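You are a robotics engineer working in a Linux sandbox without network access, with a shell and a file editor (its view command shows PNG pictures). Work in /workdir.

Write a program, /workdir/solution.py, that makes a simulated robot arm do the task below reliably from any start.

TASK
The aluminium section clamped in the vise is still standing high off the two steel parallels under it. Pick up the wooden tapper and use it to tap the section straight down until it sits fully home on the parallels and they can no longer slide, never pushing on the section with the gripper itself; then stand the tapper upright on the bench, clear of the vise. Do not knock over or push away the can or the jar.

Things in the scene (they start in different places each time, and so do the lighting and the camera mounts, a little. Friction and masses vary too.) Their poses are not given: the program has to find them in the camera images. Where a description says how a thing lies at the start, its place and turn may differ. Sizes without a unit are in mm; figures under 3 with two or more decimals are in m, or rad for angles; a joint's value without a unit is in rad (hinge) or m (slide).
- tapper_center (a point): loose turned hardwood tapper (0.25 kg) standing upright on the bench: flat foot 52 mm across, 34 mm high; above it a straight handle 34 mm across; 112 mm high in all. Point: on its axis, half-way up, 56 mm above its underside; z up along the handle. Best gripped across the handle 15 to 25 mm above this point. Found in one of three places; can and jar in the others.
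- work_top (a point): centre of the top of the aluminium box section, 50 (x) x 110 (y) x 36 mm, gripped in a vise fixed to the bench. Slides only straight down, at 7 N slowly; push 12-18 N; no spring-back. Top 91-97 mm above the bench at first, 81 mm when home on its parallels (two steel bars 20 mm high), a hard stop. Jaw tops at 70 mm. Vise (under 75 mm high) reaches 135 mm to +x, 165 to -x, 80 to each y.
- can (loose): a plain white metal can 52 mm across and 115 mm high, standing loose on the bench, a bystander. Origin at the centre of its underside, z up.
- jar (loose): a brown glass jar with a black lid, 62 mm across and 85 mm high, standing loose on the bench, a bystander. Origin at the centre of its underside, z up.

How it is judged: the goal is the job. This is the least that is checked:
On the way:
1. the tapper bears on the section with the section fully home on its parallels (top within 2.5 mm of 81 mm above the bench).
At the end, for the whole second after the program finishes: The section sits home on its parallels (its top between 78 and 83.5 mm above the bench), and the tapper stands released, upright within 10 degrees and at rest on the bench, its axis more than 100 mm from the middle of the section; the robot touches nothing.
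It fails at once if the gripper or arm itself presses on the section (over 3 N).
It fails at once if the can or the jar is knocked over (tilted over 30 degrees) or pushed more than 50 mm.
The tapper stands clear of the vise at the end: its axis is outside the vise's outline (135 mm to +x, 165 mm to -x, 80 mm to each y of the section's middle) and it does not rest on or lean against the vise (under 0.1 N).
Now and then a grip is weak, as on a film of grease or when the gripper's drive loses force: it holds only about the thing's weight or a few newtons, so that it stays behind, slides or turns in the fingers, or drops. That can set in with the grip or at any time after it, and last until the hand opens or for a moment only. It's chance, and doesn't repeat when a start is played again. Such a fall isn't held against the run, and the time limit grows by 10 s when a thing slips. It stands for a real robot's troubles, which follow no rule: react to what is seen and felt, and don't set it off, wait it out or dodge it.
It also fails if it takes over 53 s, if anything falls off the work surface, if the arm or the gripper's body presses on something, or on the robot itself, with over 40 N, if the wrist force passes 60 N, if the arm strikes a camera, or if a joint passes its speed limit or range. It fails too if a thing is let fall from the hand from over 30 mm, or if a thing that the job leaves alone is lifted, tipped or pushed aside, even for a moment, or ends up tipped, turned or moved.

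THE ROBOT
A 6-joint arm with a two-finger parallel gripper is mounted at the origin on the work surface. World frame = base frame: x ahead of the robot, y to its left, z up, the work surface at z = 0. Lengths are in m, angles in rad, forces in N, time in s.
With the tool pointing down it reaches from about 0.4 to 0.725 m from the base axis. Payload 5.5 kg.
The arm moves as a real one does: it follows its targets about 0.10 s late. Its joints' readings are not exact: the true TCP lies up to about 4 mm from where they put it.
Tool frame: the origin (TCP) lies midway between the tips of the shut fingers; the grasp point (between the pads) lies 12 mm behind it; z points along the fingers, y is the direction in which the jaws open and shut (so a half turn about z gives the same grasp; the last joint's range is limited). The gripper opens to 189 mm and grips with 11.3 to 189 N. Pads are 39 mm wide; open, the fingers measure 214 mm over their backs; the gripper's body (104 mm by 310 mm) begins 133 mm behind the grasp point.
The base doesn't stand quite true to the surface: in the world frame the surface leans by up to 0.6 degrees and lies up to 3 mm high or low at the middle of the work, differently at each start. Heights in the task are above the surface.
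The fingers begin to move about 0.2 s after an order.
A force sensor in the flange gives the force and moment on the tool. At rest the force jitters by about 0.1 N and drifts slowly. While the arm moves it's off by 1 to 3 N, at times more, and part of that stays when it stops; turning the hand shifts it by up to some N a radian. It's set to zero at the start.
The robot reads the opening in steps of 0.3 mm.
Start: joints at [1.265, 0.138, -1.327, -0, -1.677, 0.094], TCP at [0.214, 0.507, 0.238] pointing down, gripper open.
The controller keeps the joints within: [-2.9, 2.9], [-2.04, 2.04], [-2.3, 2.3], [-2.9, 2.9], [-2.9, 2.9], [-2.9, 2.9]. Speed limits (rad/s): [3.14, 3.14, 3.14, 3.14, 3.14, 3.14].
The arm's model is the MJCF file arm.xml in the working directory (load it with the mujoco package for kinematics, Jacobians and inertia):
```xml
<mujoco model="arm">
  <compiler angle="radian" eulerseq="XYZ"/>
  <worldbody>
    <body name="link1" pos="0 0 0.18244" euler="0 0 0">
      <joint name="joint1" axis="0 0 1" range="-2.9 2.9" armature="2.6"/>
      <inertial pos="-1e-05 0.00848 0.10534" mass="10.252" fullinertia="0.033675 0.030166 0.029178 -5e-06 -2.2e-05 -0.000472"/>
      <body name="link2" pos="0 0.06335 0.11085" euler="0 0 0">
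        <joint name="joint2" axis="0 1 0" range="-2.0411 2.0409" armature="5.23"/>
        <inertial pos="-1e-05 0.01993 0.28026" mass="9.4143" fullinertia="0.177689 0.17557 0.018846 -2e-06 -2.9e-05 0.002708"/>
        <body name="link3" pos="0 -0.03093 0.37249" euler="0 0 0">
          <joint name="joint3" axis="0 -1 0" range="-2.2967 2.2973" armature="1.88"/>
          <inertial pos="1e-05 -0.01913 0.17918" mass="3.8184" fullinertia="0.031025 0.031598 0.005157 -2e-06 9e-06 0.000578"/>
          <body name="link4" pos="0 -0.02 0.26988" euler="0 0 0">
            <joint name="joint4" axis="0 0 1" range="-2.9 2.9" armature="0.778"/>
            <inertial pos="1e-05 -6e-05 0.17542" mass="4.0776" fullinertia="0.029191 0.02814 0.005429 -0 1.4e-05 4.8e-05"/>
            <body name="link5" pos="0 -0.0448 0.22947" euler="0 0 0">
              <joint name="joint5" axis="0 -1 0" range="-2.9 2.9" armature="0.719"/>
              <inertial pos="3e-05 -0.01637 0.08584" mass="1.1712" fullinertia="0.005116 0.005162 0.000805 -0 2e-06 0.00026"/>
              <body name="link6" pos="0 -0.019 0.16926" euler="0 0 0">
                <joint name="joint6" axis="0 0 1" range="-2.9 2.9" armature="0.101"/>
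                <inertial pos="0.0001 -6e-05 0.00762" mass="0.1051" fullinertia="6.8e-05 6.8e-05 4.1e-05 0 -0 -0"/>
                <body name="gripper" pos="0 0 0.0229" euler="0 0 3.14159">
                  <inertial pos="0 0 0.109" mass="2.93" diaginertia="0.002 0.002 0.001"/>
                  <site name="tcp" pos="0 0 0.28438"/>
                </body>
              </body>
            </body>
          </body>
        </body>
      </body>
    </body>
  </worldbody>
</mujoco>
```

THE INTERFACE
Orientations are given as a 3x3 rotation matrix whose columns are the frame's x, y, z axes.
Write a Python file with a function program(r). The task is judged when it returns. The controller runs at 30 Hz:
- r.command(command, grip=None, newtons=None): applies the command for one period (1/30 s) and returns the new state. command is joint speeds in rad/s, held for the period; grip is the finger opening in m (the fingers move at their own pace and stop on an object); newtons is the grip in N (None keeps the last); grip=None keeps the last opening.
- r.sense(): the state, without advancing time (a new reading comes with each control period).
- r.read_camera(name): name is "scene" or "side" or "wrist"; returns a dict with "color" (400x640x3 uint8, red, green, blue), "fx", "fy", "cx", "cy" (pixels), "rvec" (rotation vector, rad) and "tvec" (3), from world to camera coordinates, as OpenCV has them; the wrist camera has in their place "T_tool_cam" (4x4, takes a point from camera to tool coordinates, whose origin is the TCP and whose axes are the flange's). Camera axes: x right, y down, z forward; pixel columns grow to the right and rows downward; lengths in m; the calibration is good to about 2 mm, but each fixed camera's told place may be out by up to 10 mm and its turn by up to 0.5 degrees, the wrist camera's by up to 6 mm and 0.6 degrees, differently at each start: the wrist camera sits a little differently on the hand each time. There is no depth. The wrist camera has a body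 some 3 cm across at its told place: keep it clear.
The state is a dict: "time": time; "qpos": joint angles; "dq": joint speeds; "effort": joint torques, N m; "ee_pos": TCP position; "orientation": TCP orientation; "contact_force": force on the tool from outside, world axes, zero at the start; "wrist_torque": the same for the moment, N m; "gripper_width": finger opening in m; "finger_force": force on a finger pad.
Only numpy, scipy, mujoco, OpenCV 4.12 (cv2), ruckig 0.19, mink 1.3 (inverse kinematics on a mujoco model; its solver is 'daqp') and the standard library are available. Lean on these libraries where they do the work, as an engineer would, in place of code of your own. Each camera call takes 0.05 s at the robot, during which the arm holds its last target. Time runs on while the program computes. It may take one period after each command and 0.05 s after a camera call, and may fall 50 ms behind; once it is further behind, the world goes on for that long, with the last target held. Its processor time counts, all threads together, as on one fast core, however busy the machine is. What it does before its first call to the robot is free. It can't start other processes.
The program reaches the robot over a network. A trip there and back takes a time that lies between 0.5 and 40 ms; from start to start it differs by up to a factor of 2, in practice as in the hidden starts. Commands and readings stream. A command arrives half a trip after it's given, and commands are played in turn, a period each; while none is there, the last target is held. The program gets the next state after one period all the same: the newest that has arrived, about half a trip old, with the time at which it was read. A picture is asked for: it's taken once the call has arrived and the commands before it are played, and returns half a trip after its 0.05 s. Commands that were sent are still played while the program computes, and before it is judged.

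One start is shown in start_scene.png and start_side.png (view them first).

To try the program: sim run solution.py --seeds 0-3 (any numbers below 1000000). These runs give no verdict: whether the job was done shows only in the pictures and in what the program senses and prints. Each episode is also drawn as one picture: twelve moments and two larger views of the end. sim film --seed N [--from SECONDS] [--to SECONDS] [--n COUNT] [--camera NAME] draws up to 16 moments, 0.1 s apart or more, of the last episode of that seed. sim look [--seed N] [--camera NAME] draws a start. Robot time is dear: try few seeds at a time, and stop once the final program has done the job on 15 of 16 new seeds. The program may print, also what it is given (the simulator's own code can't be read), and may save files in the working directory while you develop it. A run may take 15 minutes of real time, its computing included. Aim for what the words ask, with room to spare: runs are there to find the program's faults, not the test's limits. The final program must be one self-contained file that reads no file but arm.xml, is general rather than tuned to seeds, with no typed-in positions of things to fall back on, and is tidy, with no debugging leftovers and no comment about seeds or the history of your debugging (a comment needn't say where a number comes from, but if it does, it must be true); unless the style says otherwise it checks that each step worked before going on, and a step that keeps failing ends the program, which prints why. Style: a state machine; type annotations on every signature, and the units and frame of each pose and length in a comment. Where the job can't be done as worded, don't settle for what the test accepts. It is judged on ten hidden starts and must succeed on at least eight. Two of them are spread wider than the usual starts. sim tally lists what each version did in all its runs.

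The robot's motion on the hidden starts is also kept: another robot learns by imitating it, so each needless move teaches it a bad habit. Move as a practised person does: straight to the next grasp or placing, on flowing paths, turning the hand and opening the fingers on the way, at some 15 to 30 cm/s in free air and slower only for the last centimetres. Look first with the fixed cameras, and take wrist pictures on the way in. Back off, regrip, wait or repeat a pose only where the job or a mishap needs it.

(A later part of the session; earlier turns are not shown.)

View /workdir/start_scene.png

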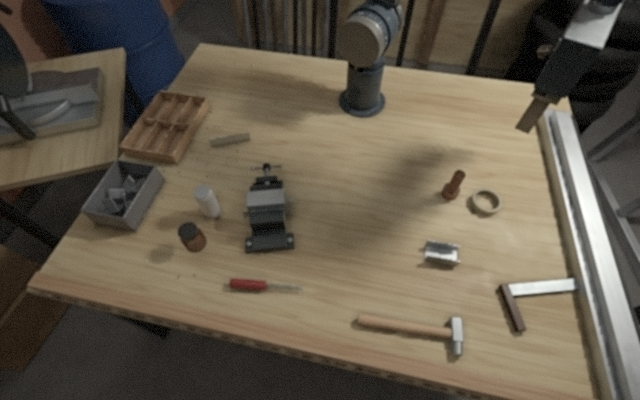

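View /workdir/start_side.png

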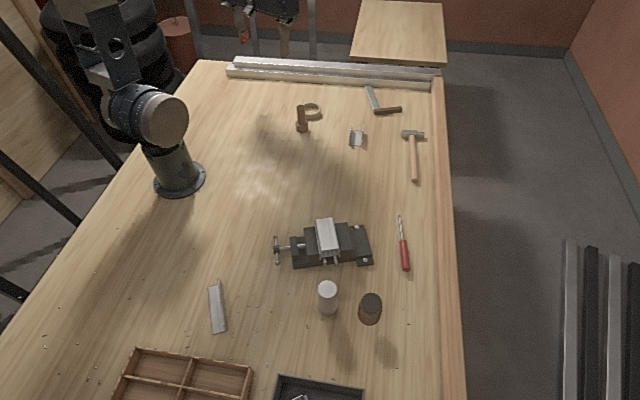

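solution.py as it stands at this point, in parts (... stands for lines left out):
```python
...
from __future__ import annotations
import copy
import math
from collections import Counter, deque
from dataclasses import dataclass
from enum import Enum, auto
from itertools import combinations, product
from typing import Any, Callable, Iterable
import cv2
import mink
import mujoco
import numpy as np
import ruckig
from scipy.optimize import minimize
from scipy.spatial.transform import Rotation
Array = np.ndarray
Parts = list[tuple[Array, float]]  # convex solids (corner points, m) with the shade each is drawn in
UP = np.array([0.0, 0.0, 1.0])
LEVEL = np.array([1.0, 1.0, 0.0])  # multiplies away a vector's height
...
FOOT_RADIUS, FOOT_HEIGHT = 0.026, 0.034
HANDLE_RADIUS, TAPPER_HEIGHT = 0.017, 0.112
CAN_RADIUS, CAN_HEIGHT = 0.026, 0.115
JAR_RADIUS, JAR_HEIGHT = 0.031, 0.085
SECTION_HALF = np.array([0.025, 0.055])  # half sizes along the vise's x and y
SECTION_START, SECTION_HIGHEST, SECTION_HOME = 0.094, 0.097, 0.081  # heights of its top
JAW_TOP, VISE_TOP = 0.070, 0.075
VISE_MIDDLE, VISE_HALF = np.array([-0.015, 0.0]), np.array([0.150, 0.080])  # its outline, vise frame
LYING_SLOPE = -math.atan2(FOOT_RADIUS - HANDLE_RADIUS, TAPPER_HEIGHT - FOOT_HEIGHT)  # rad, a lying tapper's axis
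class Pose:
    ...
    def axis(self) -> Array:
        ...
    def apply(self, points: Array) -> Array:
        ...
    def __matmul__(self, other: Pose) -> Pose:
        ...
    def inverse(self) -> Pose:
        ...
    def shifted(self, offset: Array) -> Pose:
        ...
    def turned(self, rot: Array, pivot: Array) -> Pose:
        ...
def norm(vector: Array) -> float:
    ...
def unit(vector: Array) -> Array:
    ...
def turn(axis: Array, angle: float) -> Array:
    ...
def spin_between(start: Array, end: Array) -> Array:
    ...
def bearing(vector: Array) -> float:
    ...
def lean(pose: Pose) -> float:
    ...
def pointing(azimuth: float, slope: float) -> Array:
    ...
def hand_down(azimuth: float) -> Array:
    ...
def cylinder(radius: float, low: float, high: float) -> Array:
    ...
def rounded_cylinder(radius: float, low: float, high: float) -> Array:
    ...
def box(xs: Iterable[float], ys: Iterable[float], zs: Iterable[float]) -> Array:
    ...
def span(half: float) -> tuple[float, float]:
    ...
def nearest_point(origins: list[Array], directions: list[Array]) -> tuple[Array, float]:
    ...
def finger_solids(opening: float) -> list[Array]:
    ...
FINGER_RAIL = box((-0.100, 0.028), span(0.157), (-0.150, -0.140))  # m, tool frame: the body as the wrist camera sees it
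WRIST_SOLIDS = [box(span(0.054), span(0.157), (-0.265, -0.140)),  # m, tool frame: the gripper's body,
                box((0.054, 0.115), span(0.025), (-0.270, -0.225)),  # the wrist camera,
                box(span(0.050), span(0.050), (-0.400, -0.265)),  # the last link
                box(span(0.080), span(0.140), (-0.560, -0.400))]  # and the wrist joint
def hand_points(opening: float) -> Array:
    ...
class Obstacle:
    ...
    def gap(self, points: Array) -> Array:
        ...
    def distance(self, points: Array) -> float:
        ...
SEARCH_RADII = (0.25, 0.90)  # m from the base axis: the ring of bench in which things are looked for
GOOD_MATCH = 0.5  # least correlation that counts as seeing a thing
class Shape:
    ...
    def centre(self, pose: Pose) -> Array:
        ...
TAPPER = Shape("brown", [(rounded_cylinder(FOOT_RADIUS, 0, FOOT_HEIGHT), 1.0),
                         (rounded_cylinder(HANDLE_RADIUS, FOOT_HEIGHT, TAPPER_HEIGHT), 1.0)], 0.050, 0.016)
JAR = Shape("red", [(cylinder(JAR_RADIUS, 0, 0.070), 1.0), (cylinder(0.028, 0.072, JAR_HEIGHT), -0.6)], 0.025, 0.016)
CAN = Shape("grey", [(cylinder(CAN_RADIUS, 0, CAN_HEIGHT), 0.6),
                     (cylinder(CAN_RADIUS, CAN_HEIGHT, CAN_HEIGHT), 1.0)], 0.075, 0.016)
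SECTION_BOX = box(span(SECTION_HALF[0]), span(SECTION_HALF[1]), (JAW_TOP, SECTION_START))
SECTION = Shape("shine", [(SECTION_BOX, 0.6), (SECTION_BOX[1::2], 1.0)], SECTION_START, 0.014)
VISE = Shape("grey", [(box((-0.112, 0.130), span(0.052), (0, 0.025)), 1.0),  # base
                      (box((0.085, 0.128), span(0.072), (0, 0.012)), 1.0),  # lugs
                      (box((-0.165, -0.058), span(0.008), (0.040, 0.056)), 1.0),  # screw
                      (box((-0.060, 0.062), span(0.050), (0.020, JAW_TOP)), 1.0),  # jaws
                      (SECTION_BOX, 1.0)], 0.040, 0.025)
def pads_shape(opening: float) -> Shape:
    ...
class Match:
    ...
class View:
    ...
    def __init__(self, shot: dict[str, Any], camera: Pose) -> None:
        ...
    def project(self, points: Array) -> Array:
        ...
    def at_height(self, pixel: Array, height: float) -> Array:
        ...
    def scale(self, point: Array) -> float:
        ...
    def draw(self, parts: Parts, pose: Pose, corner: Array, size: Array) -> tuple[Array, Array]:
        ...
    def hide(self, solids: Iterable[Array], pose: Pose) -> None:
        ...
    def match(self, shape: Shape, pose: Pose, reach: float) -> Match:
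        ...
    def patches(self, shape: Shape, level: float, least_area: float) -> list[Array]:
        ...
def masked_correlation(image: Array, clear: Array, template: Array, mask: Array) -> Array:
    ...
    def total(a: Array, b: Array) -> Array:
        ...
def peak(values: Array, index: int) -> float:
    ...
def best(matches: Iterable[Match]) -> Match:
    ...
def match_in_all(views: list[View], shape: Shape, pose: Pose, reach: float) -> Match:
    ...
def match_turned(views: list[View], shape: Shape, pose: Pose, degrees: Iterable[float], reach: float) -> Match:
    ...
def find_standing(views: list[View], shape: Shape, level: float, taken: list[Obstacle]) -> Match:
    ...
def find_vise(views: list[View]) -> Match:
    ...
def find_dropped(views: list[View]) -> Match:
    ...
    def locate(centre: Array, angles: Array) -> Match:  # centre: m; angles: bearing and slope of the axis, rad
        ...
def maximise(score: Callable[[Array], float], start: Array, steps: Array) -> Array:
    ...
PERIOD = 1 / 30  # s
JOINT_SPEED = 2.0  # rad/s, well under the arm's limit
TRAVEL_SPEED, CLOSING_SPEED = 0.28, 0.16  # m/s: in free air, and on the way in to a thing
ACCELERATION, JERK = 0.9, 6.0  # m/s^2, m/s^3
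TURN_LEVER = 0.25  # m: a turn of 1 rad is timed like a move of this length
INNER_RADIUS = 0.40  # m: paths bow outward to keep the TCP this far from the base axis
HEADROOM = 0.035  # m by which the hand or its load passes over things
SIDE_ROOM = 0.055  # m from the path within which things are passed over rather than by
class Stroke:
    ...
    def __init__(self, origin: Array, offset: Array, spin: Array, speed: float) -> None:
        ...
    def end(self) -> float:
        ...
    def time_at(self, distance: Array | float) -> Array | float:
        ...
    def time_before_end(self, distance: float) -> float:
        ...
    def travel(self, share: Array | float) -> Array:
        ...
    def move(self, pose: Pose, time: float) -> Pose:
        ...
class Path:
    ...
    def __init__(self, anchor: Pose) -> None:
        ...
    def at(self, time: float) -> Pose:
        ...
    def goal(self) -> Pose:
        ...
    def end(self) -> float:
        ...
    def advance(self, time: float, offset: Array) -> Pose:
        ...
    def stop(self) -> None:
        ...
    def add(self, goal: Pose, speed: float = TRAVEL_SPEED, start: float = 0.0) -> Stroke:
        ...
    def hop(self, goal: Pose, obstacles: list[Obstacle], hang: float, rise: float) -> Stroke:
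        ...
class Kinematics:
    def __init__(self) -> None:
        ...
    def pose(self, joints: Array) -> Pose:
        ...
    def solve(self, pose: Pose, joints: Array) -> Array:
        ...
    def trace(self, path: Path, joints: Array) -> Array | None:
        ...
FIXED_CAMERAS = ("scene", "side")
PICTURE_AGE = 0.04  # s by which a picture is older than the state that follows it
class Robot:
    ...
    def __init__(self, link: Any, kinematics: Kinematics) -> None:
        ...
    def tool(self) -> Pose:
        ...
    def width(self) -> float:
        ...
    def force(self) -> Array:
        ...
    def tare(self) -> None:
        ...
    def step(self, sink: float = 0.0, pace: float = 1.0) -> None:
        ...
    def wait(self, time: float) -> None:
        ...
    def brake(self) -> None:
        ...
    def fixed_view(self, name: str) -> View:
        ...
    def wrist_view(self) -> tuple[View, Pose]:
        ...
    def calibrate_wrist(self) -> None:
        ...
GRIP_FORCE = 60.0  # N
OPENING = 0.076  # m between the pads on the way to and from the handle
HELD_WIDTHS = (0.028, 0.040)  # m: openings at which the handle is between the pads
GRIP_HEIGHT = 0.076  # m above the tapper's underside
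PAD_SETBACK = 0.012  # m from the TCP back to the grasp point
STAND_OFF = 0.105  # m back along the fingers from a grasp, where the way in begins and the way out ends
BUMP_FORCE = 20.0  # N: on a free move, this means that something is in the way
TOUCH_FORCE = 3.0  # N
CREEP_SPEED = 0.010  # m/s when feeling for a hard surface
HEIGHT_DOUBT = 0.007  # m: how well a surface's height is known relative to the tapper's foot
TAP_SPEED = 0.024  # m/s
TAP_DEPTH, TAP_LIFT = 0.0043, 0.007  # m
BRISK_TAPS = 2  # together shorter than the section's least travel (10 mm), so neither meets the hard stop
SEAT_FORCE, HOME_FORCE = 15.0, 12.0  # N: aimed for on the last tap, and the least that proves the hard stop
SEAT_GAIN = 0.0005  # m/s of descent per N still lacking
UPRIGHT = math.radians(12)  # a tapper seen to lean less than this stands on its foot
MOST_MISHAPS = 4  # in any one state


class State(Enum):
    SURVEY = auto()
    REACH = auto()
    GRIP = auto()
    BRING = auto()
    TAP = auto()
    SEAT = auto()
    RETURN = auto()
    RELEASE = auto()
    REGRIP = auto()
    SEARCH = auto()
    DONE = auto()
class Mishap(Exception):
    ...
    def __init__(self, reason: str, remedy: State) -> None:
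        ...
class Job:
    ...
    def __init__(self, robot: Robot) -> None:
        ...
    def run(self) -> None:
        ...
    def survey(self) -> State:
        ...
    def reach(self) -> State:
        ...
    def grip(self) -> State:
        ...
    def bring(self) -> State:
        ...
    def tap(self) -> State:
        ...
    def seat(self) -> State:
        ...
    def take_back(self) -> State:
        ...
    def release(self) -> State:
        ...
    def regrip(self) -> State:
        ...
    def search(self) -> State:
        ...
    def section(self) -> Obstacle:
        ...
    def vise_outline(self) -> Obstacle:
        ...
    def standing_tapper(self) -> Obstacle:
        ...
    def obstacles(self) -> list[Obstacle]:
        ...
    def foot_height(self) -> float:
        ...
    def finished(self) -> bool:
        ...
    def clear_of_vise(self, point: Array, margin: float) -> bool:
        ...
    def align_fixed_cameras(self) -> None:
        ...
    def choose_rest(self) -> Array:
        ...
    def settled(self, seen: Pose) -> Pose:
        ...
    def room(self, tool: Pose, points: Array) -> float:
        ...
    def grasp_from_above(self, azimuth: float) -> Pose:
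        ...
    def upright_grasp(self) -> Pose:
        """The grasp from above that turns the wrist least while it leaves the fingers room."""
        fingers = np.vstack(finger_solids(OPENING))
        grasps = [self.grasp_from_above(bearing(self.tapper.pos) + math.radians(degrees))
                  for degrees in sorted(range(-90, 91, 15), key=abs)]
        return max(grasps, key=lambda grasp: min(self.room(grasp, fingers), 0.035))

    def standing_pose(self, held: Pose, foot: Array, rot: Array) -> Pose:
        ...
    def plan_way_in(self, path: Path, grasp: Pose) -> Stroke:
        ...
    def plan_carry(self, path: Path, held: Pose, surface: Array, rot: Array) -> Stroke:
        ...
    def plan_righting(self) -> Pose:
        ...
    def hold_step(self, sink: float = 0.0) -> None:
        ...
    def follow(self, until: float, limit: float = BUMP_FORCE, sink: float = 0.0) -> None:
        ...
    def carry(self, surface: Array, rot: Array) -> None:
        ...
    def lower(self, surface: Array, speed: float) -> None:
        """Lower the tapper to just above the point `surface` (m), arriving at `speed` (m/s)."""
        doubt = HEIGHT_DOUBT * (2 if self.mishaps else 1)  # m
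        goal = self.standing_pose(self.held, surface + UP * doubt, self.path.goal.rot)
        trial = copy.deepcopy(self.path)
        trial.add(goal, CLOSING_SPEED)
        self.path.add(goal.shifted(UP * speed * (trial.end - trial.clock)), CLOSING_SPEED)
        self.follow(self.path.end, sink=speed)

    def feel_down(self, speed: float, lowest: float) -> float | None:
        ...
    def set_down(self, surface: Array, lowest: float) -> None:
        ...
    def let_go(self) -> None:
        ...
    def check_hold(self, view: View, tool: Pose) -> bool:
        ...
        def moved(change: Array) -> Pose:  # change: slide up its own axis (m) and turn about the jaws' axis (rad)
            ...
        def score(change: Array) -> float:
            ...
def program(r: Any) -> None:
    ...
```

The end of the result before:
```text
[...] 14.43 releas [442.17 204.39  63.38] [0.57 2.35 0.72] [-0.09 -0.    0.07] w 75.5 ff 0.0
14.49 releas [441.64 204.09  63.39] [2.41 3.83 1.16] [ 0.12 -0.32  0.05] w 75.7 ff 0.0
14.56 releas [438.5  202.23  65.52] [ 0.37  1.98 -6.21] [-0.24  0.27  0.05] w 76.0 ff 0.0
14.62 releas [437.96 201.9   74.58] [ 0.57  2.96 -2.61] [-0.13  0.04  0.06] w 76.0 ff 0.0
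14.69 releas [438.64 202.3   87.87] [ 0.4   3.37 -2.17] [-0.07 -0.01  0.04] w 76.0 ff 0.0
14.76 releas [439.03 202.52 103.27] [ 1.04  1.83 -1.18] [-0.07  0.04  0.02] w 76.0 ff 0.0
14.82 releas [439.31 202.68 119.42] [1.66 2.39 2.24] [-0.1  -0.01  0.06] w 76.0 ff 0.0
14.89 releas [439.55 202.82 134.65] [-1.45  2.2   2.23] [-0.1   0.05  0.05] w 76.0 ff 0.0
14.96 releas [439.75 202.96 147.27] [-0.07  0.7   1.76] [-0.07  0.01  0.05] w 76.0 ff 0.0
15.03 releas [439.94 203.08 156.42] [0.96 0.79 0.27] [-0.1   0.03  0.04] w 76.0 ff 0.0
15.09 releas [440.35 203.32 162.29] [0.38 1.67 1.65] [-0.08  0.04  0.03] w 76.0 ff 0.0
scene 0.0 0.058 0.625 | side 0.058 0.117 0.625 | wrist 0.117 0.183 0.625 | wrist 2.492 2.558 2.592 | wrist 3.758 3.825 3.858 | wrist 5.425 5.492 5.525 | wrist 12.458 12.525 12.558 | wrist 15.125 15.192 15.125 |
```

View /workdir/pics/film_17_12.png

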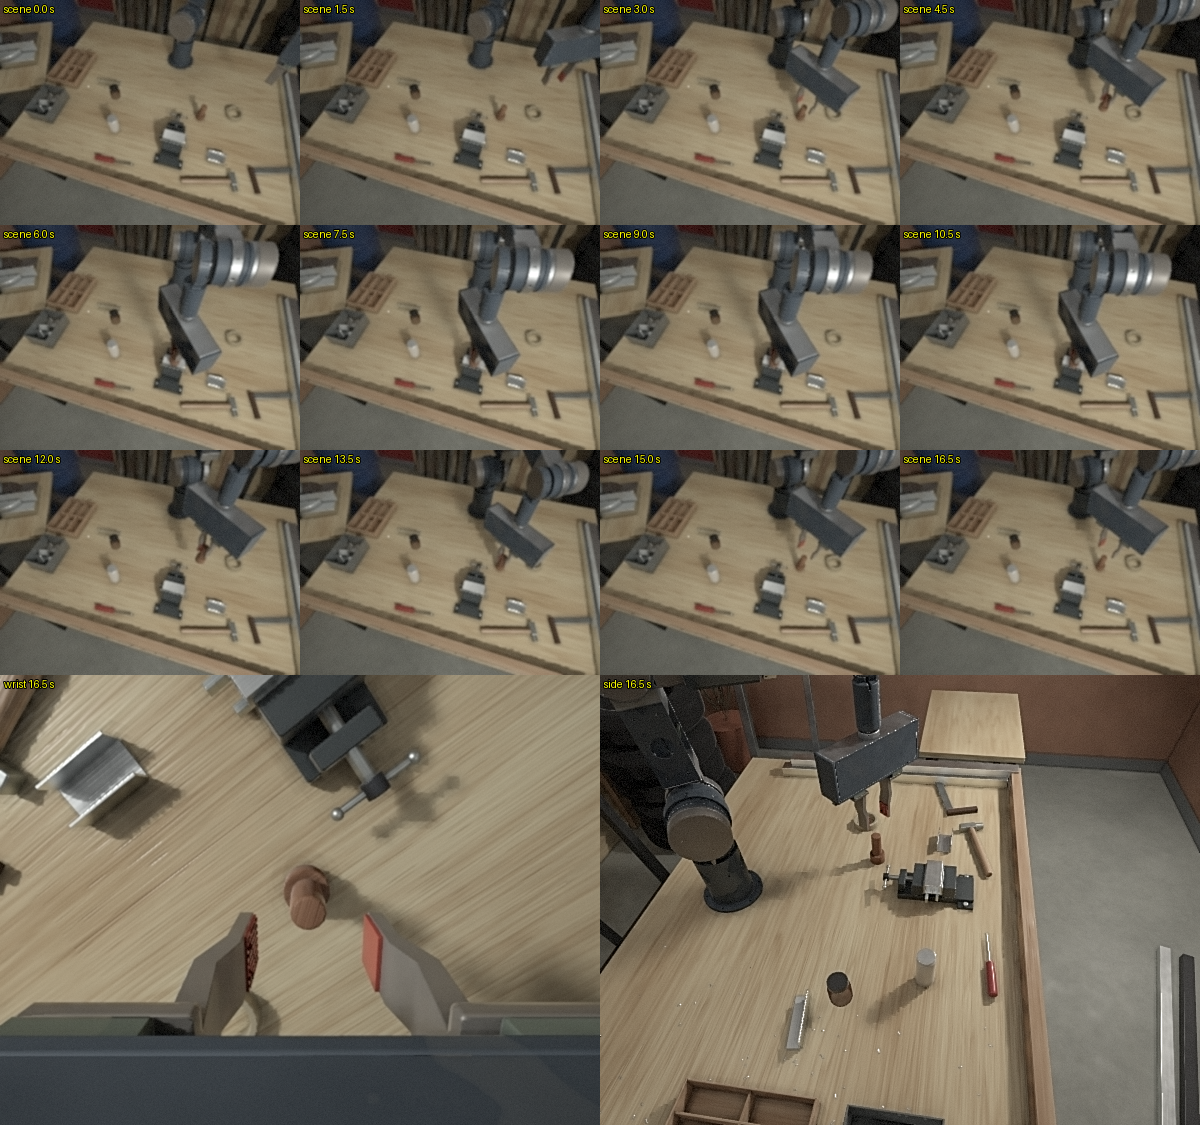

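```bash
cd /workdir; cat > dev/ed.py <<'E'
s=open("solution.py").read()
def rep(a,b):
    global s
    assert s.count(a)==1,(s.count(a),a)
    s=s.replace(a,b)
def save(): open("solution.py","w").write(s)
E
cat > dev/e1.py <<'E'
from ed import *
rep("CREEP_SPEED = 0.010  # m/s when feeling for a hard surface\n","CREEP_SPEED = 0.007  # m/s when feeling for a hard surface\nLANDING_GAP = 0.004  # m above a surface at which feeling for it begins\n")
rep("doubt = HEIGHT_DOUBT * (2 if self.mishaps else 1)  # m","gap = LANDING_GAP + (HEIGHT_DOUBT if self.mishaps else 0.0)  # m")
rep("UP * doubt","UP * gap")
rep("SEAT_GAIN = 0.0005","SEAT_GAIN = 0.0004")
rep("0.0043, 0.007","0.0043, 0.008")
rep('''        return max(grasps, key=lambda grasp: min(self.room(grasp, fingers), 0.035))''',
'''        wanted = [(self.vise_outline, 0.010), *((other, 0.028) for other in (self.section, *self.bystanders))]  # m
        return max(grasps, key=lambda g: min(0.0, *(o.distance(g.apply(fingers)) - room for o, room in wanted)))''')
save()
E
python3 dev/e1.py; cat solution.py dev/trace.py dev/rec.py > dev/x.py; sim run dev/x.py --seeds 20-27 | grep -v drawn
```

```text
seed 20: ran (15.17 s, 0.59 s of it while the program computed)
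  peaks (forces smoothed over 0.04 s; joint_speed as a share of its limit): {'wrist_N': 12.76, 'joint_speed': 0.2}
  printed:
         red 0.91 d [ 0.2 -0.7]
      survey 0.0-0.2  tapper [417. 165.  -0.] ax [0. 0. 1.]
         brown 0.89 d [-2.7 10.4]
      reach 0.2-3.1  tapper [414. 175.  -0.] ax [0. 0. 1.]
         brown 0.92 d [ 0.6 -0.7]
      grip 3.1-3.7 held [-0.7  0.7 64.6] foot -0.0 F [ 2.4  0.3 -1.3] 
         brown 0.91 d [-2.8  1. ]
         shine 0.90 d [ 3.8 -4. ]
      bring 3.7-6.0 held [-6.9  0.7 62.7] foot 108.8 F [-0.  -2.5 -1.4] 
      tap 6.0-6.9 held [-6.9  0.7 62.7] foot 96.5 F [-0.2 -1.8 -0.2] 
      tap 6.9-8.4 held [-6.9  0.7 62.7] foot 93.0 F [ 0.8 -1.3 -0.1] 
      seat 8.4-9.8 held [-6.9  0.7 62.7] foot 84.9 F [ 1.   1.1 15. ] 
         brown 0.94 d [0.1 0.6]
      take_back 9.8-12.6 held [-6.9  0.7 62.7] foot 2.7 F [-2.4  1.1  6. ] 
         brown 0.90 d [3.2 6.3]
      release 12.6-13.9  tapper [418. 182.  -0.] ax [0. 0. 1.]
    The section is home and the tapper stands on the bench.
    data/run_1799222034228771354.pkl
seed 21: ran (17.31 s, 0.57 s of it while the program computed)
  peaks (forces smoothed over 0.04 s; joint_speed as a share of its limit): {'wrist_N': 12.97, 'joint_speed': 0.23}
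  printed:
         red 0.91 d [2.3 1.5]
      survey 0.0-0.2  tapper [ 577. -193.    0.] ax [0. 0. 1.]
         brown 0.91 d [5.2 4.2]
      reach 0.2-4.5  tapper [ 582. -189.    0.] ax [0. 0. 1.]
         brown 0.95 d [-3.  -0.2]
      grip 4.5-5.0 held [-3.5  1.2 64.7] foot -0.0 F [ 0.4 -1.5 -1.4] 
         brown 0.95 d [-1.9  0.8]
         shine 0.87 d [0.  3.1]
      bring 5.0-7.4 held [-8.2  1.2 61.3] foot 108.0 F [ 1.6  0.8 -1.4] 
      tap 7.4-8.3 held [-8.2  1.2 61.3] foot 97.8 F [ 0.9  0.7 -0.5] 
      tap 8.3-9.8 held [-8.2  1.2 61.3] foot 95.2 F [ 0.9  1.1 -0.6] 
      seat 9.8-12.1 held [-8.2  1.2 61.3] foot 82.7 F [ 1.8  0.2 15.4] 
         brown 0.94 d [1.1 0.4]
      take_back 12.1-14.7 held [-8.2  1.2 61.3] foot 4.1 F [-0.7 -0.2  4.5] 
         brown 0.92 d [ 6.8 -0.7]
      release 14.7-16.0  tapper [ 589. -190.   -0.] ax [0. 0. 1.]
    The section is home and the tapper stands on the bench.
    data/run_1799222035741664088.pkl
seed 22: ran (22.31 s, 1.23 s of it while the program computed)
  peaks (forces smoothed over 0.04 s; joint_speed as a share of its limit): {'wrist_N': 12.87, 'joint_speed': 0.22}
  printed:
         red 0.88 d [ 0.5 -1.7]
      survey 0.0-0.2  tapper [ 594. -264.    0.] ax [0. 0. 1.]
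         brown 0.91 d [ 9.5 -6.5]
      reach 0.2-4.8  tapper [ 604. -270.    0.] ax [0. 0. 1.]
         brown 0.94 d [-1.6 -1.2]
      grip 4.8-5.3 held [-1.5  1.8 64.6] foot 0.0 F [ 0.6  3.1 -1.1] 
      bring 5.3-5.9  
    5.9 s, BRING: the tapper has left the fingers
      search 6.1-7.5  tapper [ 603. -271.    0.] ax [0. 0. 1.]
         brown 0.92 d [-0. -1.]
      reach 7.5-9.3  tapper [ 603. -272.   -0.] ax [0. 0. 1.]
         brown 0.94 d [-1.8 -1. ]
      grip 9.3-9.9 held [-1.8  1.5 64.6] foot -0.0 F [ 0.5  0.3 -2. ] 
         brown 0.92 d [-2.1  2. ]
         shine 0.92 d [-2.8  2.7]
      bring 9.9-12.0 held [-7.   1.5 62.5] foot 113.8 F [-1.2  1.3 -0.4] 
      tap 12.0-13.2 held [-7.   1.5 62.5] foot 96.0 F [-0.3  0.9 -0.6] 
      tap 13.2-14.6 held [-7.   1.5 62.5] foot 92.8 F [ 0.8  0.8 -0.1] 
      seat 14.6-16.3 held [-7.   1.5 62.5] foot 83.6 F [ 0.7 -0.7 15. ] 
         brown 0.94 d [0.3 0.8]
      take_back 16.3-19.7 held [-7.   1.5 62.5] foot 3.1 F [-1.   0.5  4.3] 
         brown 0.92 d [ 7.  -1.8]
      release 19.7-21.0  tapper [ 611. -272.   -0.] ax [0. 0. 1.]
    The section is home and the tapper stands on the bench.
    data/run_1799222049840627707.pkl
seed 23: ran (18.34 s, 0.62 s of it while the program computed)
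  peaks (forces smoothed over 0.04 s; joint_speed as a share of its limit): {'wrist_N': 13.07, 'joint_speed': 0.22}
  printed:
         red 0.86 d [ 0.1 -3. ]
      survey 0.0-0.2  tapper [ 414. -332.   -0.] ax [0. 0. 1.]
         brown 0.91 d [ 6.7 -0.9]
      reach 0.2-4.8  tapper [ 421. -333.   -0.] ax [0. 0. 1.]
         brown 0.91 d [-3.7  1.2]
      grip 4.8-5.3 held [-4.4  1.5 64.8] foot -0.0 F [-5.9 -7.7  2. ] 
         brown 0.94 d [-2.5 -0.5]
         shine 0.89 d [ 5.  -1.6]
      bring 5.3-8.4 held [-6.7  1.5 60. ] foot 107.8 F [ 1.7  1.1 -1.7] 
      tap 8.4-9.3 held [-6.7  1.5 60. ] foot 97.8 F [ 0.5  0.5 -0.5] 
      tap 9.3-10.8 held [-6.7  1.5 60. ] foot 94.0 F [ 0.7  1.3 -1.3] 
      seat 10.8-12.7 held [-6.7  1.5 60. ] foot 84.3 F [ 1.7  1.4 14.9] 
         brown 0.93 d [ 1.5 -0.3]
      take_back 12.7-15.8 held [-6.7  1.5 60. ] foot 5.1 F [-1.8 -0.3 10.2] 
         brown 0.92 d [ 4.  -2.1]
      release 15.8-17.0  tapper [ 425. -335.   -0.] ax [0. 0. 1.]
    The section is home and the tapper stands on the bench.
    data/run_1799222036616484992.pkl
seed 24: ran (17.46 s, 0.72 s of it while the program computed)
  peaks (forces smoothed over 0.04 s; joint_speed as a share of its limit): {'wrist_N': 12.65, 'joint_speed': 0.23}
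  printed:
         red 0.96 d [-1.9  7.1]
      survey 0.0-0.2  tapper [ 386. -309.    0.] ax [0. 0. 1.]
         brown 0.93 d [-2.3  1.3]
      reach 0.2-4.7  tapper [ 384. -308.    0.] ax [0. 0. 1.]
         brown 0.94 d [-1.9  1.4]
      grip 4.7-5.3 held [-3.1  0.2 64.8] foot -0.0 F [ 2.7  2.4 -1.3] 
         brown 0.93 d [-1.6  1.2]
         shine 0.92 d [6.7 6.7]
      bring 5.3-7.9 held [-6.8  0.2 64.2] foot 106.8 F [-0.1  0.7 -0.8] 
      tap 7.9-8.9 held [-6.8  0.2 64.2] foot 96.4 F [-0.1 -0.1 -0.2] 
      tap 8.9-10.3 held [-6.8  0.2 64.2] foot 94.3 F [-0.9  1.1 -0.2] 
      seat 10.3-11.8 held [-6.8  0.2 64.2] foot 85.0 F [ 0.2 -0.2 15. ] 
         brown 0.95 d [ 1.1 -0.1]
      take_back 11.8-14.9 held [-6.8  0.2 64.2] foot 1.5 F [1.9 0.8 3.6] 
         brown 0.92 d [ 4.8 -2.6]
      release 14.9-16.2  tapper [ 389. -310.   -0.] ax [0. 0. 1.]
    The section is home and the tapper stands on the bench.
    data/run_1799222052447503352.pkl
seed 25: ran (16.97 s, 0.68 s of it while the program computed)
  peaks (forces smoothed over 0.04 s; joint_speed as a share of its limit): {'wrist_N': 12.79, 'joint_speed': 0.25}
  printed:
         red 0.96 d [-3.7 -0.9]
      survey 0.0-0.2  tapper [ 468. -362.    0.] ax [0. 0. 1.]
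         brown 0.91 d [ 4.  -7.1]
      reach 0.2-5.0  tapper [ 472. -370.    0.] ax [0. 0. 1.]
         brown 0.93 d [-4.   2.4]
      grip 5.0-5.5 held [-5.3  0.5 64.6] foot 0.0 F [-1.   1.2  1.7] 
         brown 0.91 d [-1.2  2.3]
         shine 0.88 d [-0.8  2.8]
      bring 5.5-8.0 held [-11.2   0.5  61.5] foot 108.3 F [-0.1  0.3 -0.6] 
      tap 8.0-9.0 held [-11.2   0.5  61.5] foot 94.0 F [ 0.6  0.7 -0.3] 
      tap 9.0-10.4 held [-11.2   0.5  61.5] foot 91.9 F [-0.1 -0.2 -0.6] 
      seat 10.4-11.9 held [-11.2   0.5  61.5] foot 83.2 F [ 2.  -0.4 14.6] 
         brown 0.94 d [ 1.1 -0.2]
      take_back 11.9-14.4 held [-11.2   0.5  61.5] foot 4.3 F [-0.4  0.7  3.5] 
         brown 0.90 d [ 7.9 -3.9]
      release 14.4-15.7  tapper [ 480. -373.   -0.] ax [0. 0. 1.]
    The section is home and the tapper stands on the bench.
    data/run_1799222053792924247.pkl
seed 26: ran (22.42 s, 1.53 s of it while the program computed)
  peaks (forces smoothed over 0.04 s; joint_speed as a share of its limit): {'wrist_N': 13.47, 'joint_speed': 0.27}
  printed:
         red 0.94 d [-3.1 -5. ]
      survey 0.0-0.2  tapper [ 663. -195.    0.] ax [0. 0. 1.]
         brown 0.87 d [ 1.7 -2.4]
      reach 0.2-4.7  tapper [ 665. -198.    0.] ax [0. 0. 1.]
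         brown 0.91 d [-3.1  0.2]
      grip 4.7-5.3 held [-3.6  0.7 64.9] foot -0.0 F [ 0.2  0.4 -2.1] 
      bring 5.3-5.8  
    5.8 s, BRING: the tapper has left the fingers
      search 6.0-7.5  tapper [ 663. -197.    0.] ax [0. 0. 1.]
         brown 0.86 d [-1.3 -1.1]
      reach 7.5-9.4  tapper [ 662. -198.   -0.] ax [0. 0. 1.]
         brown 0.91 d [-2.2 -0.3]
      grip 9.4-10.0 held [-2.6  0.7 64.9] foot -0.0 F [0.5 1.3 1.8] 
         brown 0.89 d [-2.5  1.5]
         shine 0.87 d [1.7 5.1]
      bring 10.0-12.2 held [-9.5  0.7 61.3] foot 114.5 F [-0.4  2.7 -1.4] 
      tap 12.2-13.3 held [-9.5  0.7 61.3] foot 98.1 F [-0.7  0.6  0.2] 
      tap 13.3-14.8 held [-9.5  0.7 61.3] foot 95.7 F [ 0.   0.6 -0.1] 
      seat 14.8-16.7 held [-9.5  0.7 61.3] foot 85.3 F [ 0.6  0.3 14.9] 
         brown 0.91 d [1.2 0.4]
      take_back 16.7-19.8 held [-9.5  0.7 61.3] foot 5.1 F [-0.4 -1.9  4.2] 
         brown 0.87 d [10.1 -1.3]
      release 19.8-21.1  tapper [ 675. -199.   -0.] ax [0. 0. 1.]
    The section is home and the tapper stands on the bench.
    data/run_1799222070773916210.pkl
seed 27: ran (17.29 s, 0.43 s of it while the program computed)
  peaks (forces smoothed over 0.04 s; joint_speed as a share of its limit): {'wrist_N': 13.49, 'joint_speed': 0.22}
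  printed:
         red 0.91 d [ 4.4 -0.7]
      survey 0.0-0.2  tapper [ 664. -174.    0.] ax [0. 0. 1.]
         brown 0.93 d [ 0.6 -5.7]
      reach 0.2-4.6  tapper [ 665. -180.    0.] ax [0. 0. 1.]
         brown 0.95 d [-2.5 -0.7]
      grip 4.6-5.2 held [-2.8  1.4 64.7] foot -0.0 F [-3.8 -1.7  0.5] 
         brown 0.93 d [-0.9  0.6]
         shine 0.89 d [0.4 2.5]
      bring 5.2-7.2 held [-2.8  1.4 64.7] foot 107.5 F [ 0.2  1.4 -0.3] 
      tap 7.2-8.1 held [-2.8  1.4 64.7] foot 95.5 F [ 1.1  0.8 -0.4] 
      tap 8.1-9.5 held [-2.8  1.4 64.7] foot 92.7 F [0.4 0.6 0.5] 
      seat 9.5-11.5 held [-2.8  1.4 64.7] foot 82.4 F [-0.5  3.2 16.2] 
         brown 0.94 d [-0.4  1.2]
      take_back 11.5-14.7 held [-2.8  1.4 64.7] foot -0.0 F [-0.7  1.7  6.1] 
         brown 0.93 d [ 1.8 -0.6]
      release 14.7-16.0  tapper [ 667. -180.   -0.] ax [0. 0. 1.]
    The section is home and the tapper stands on the bench.
    data/run_1799222066541318643.pkl
8 run
```

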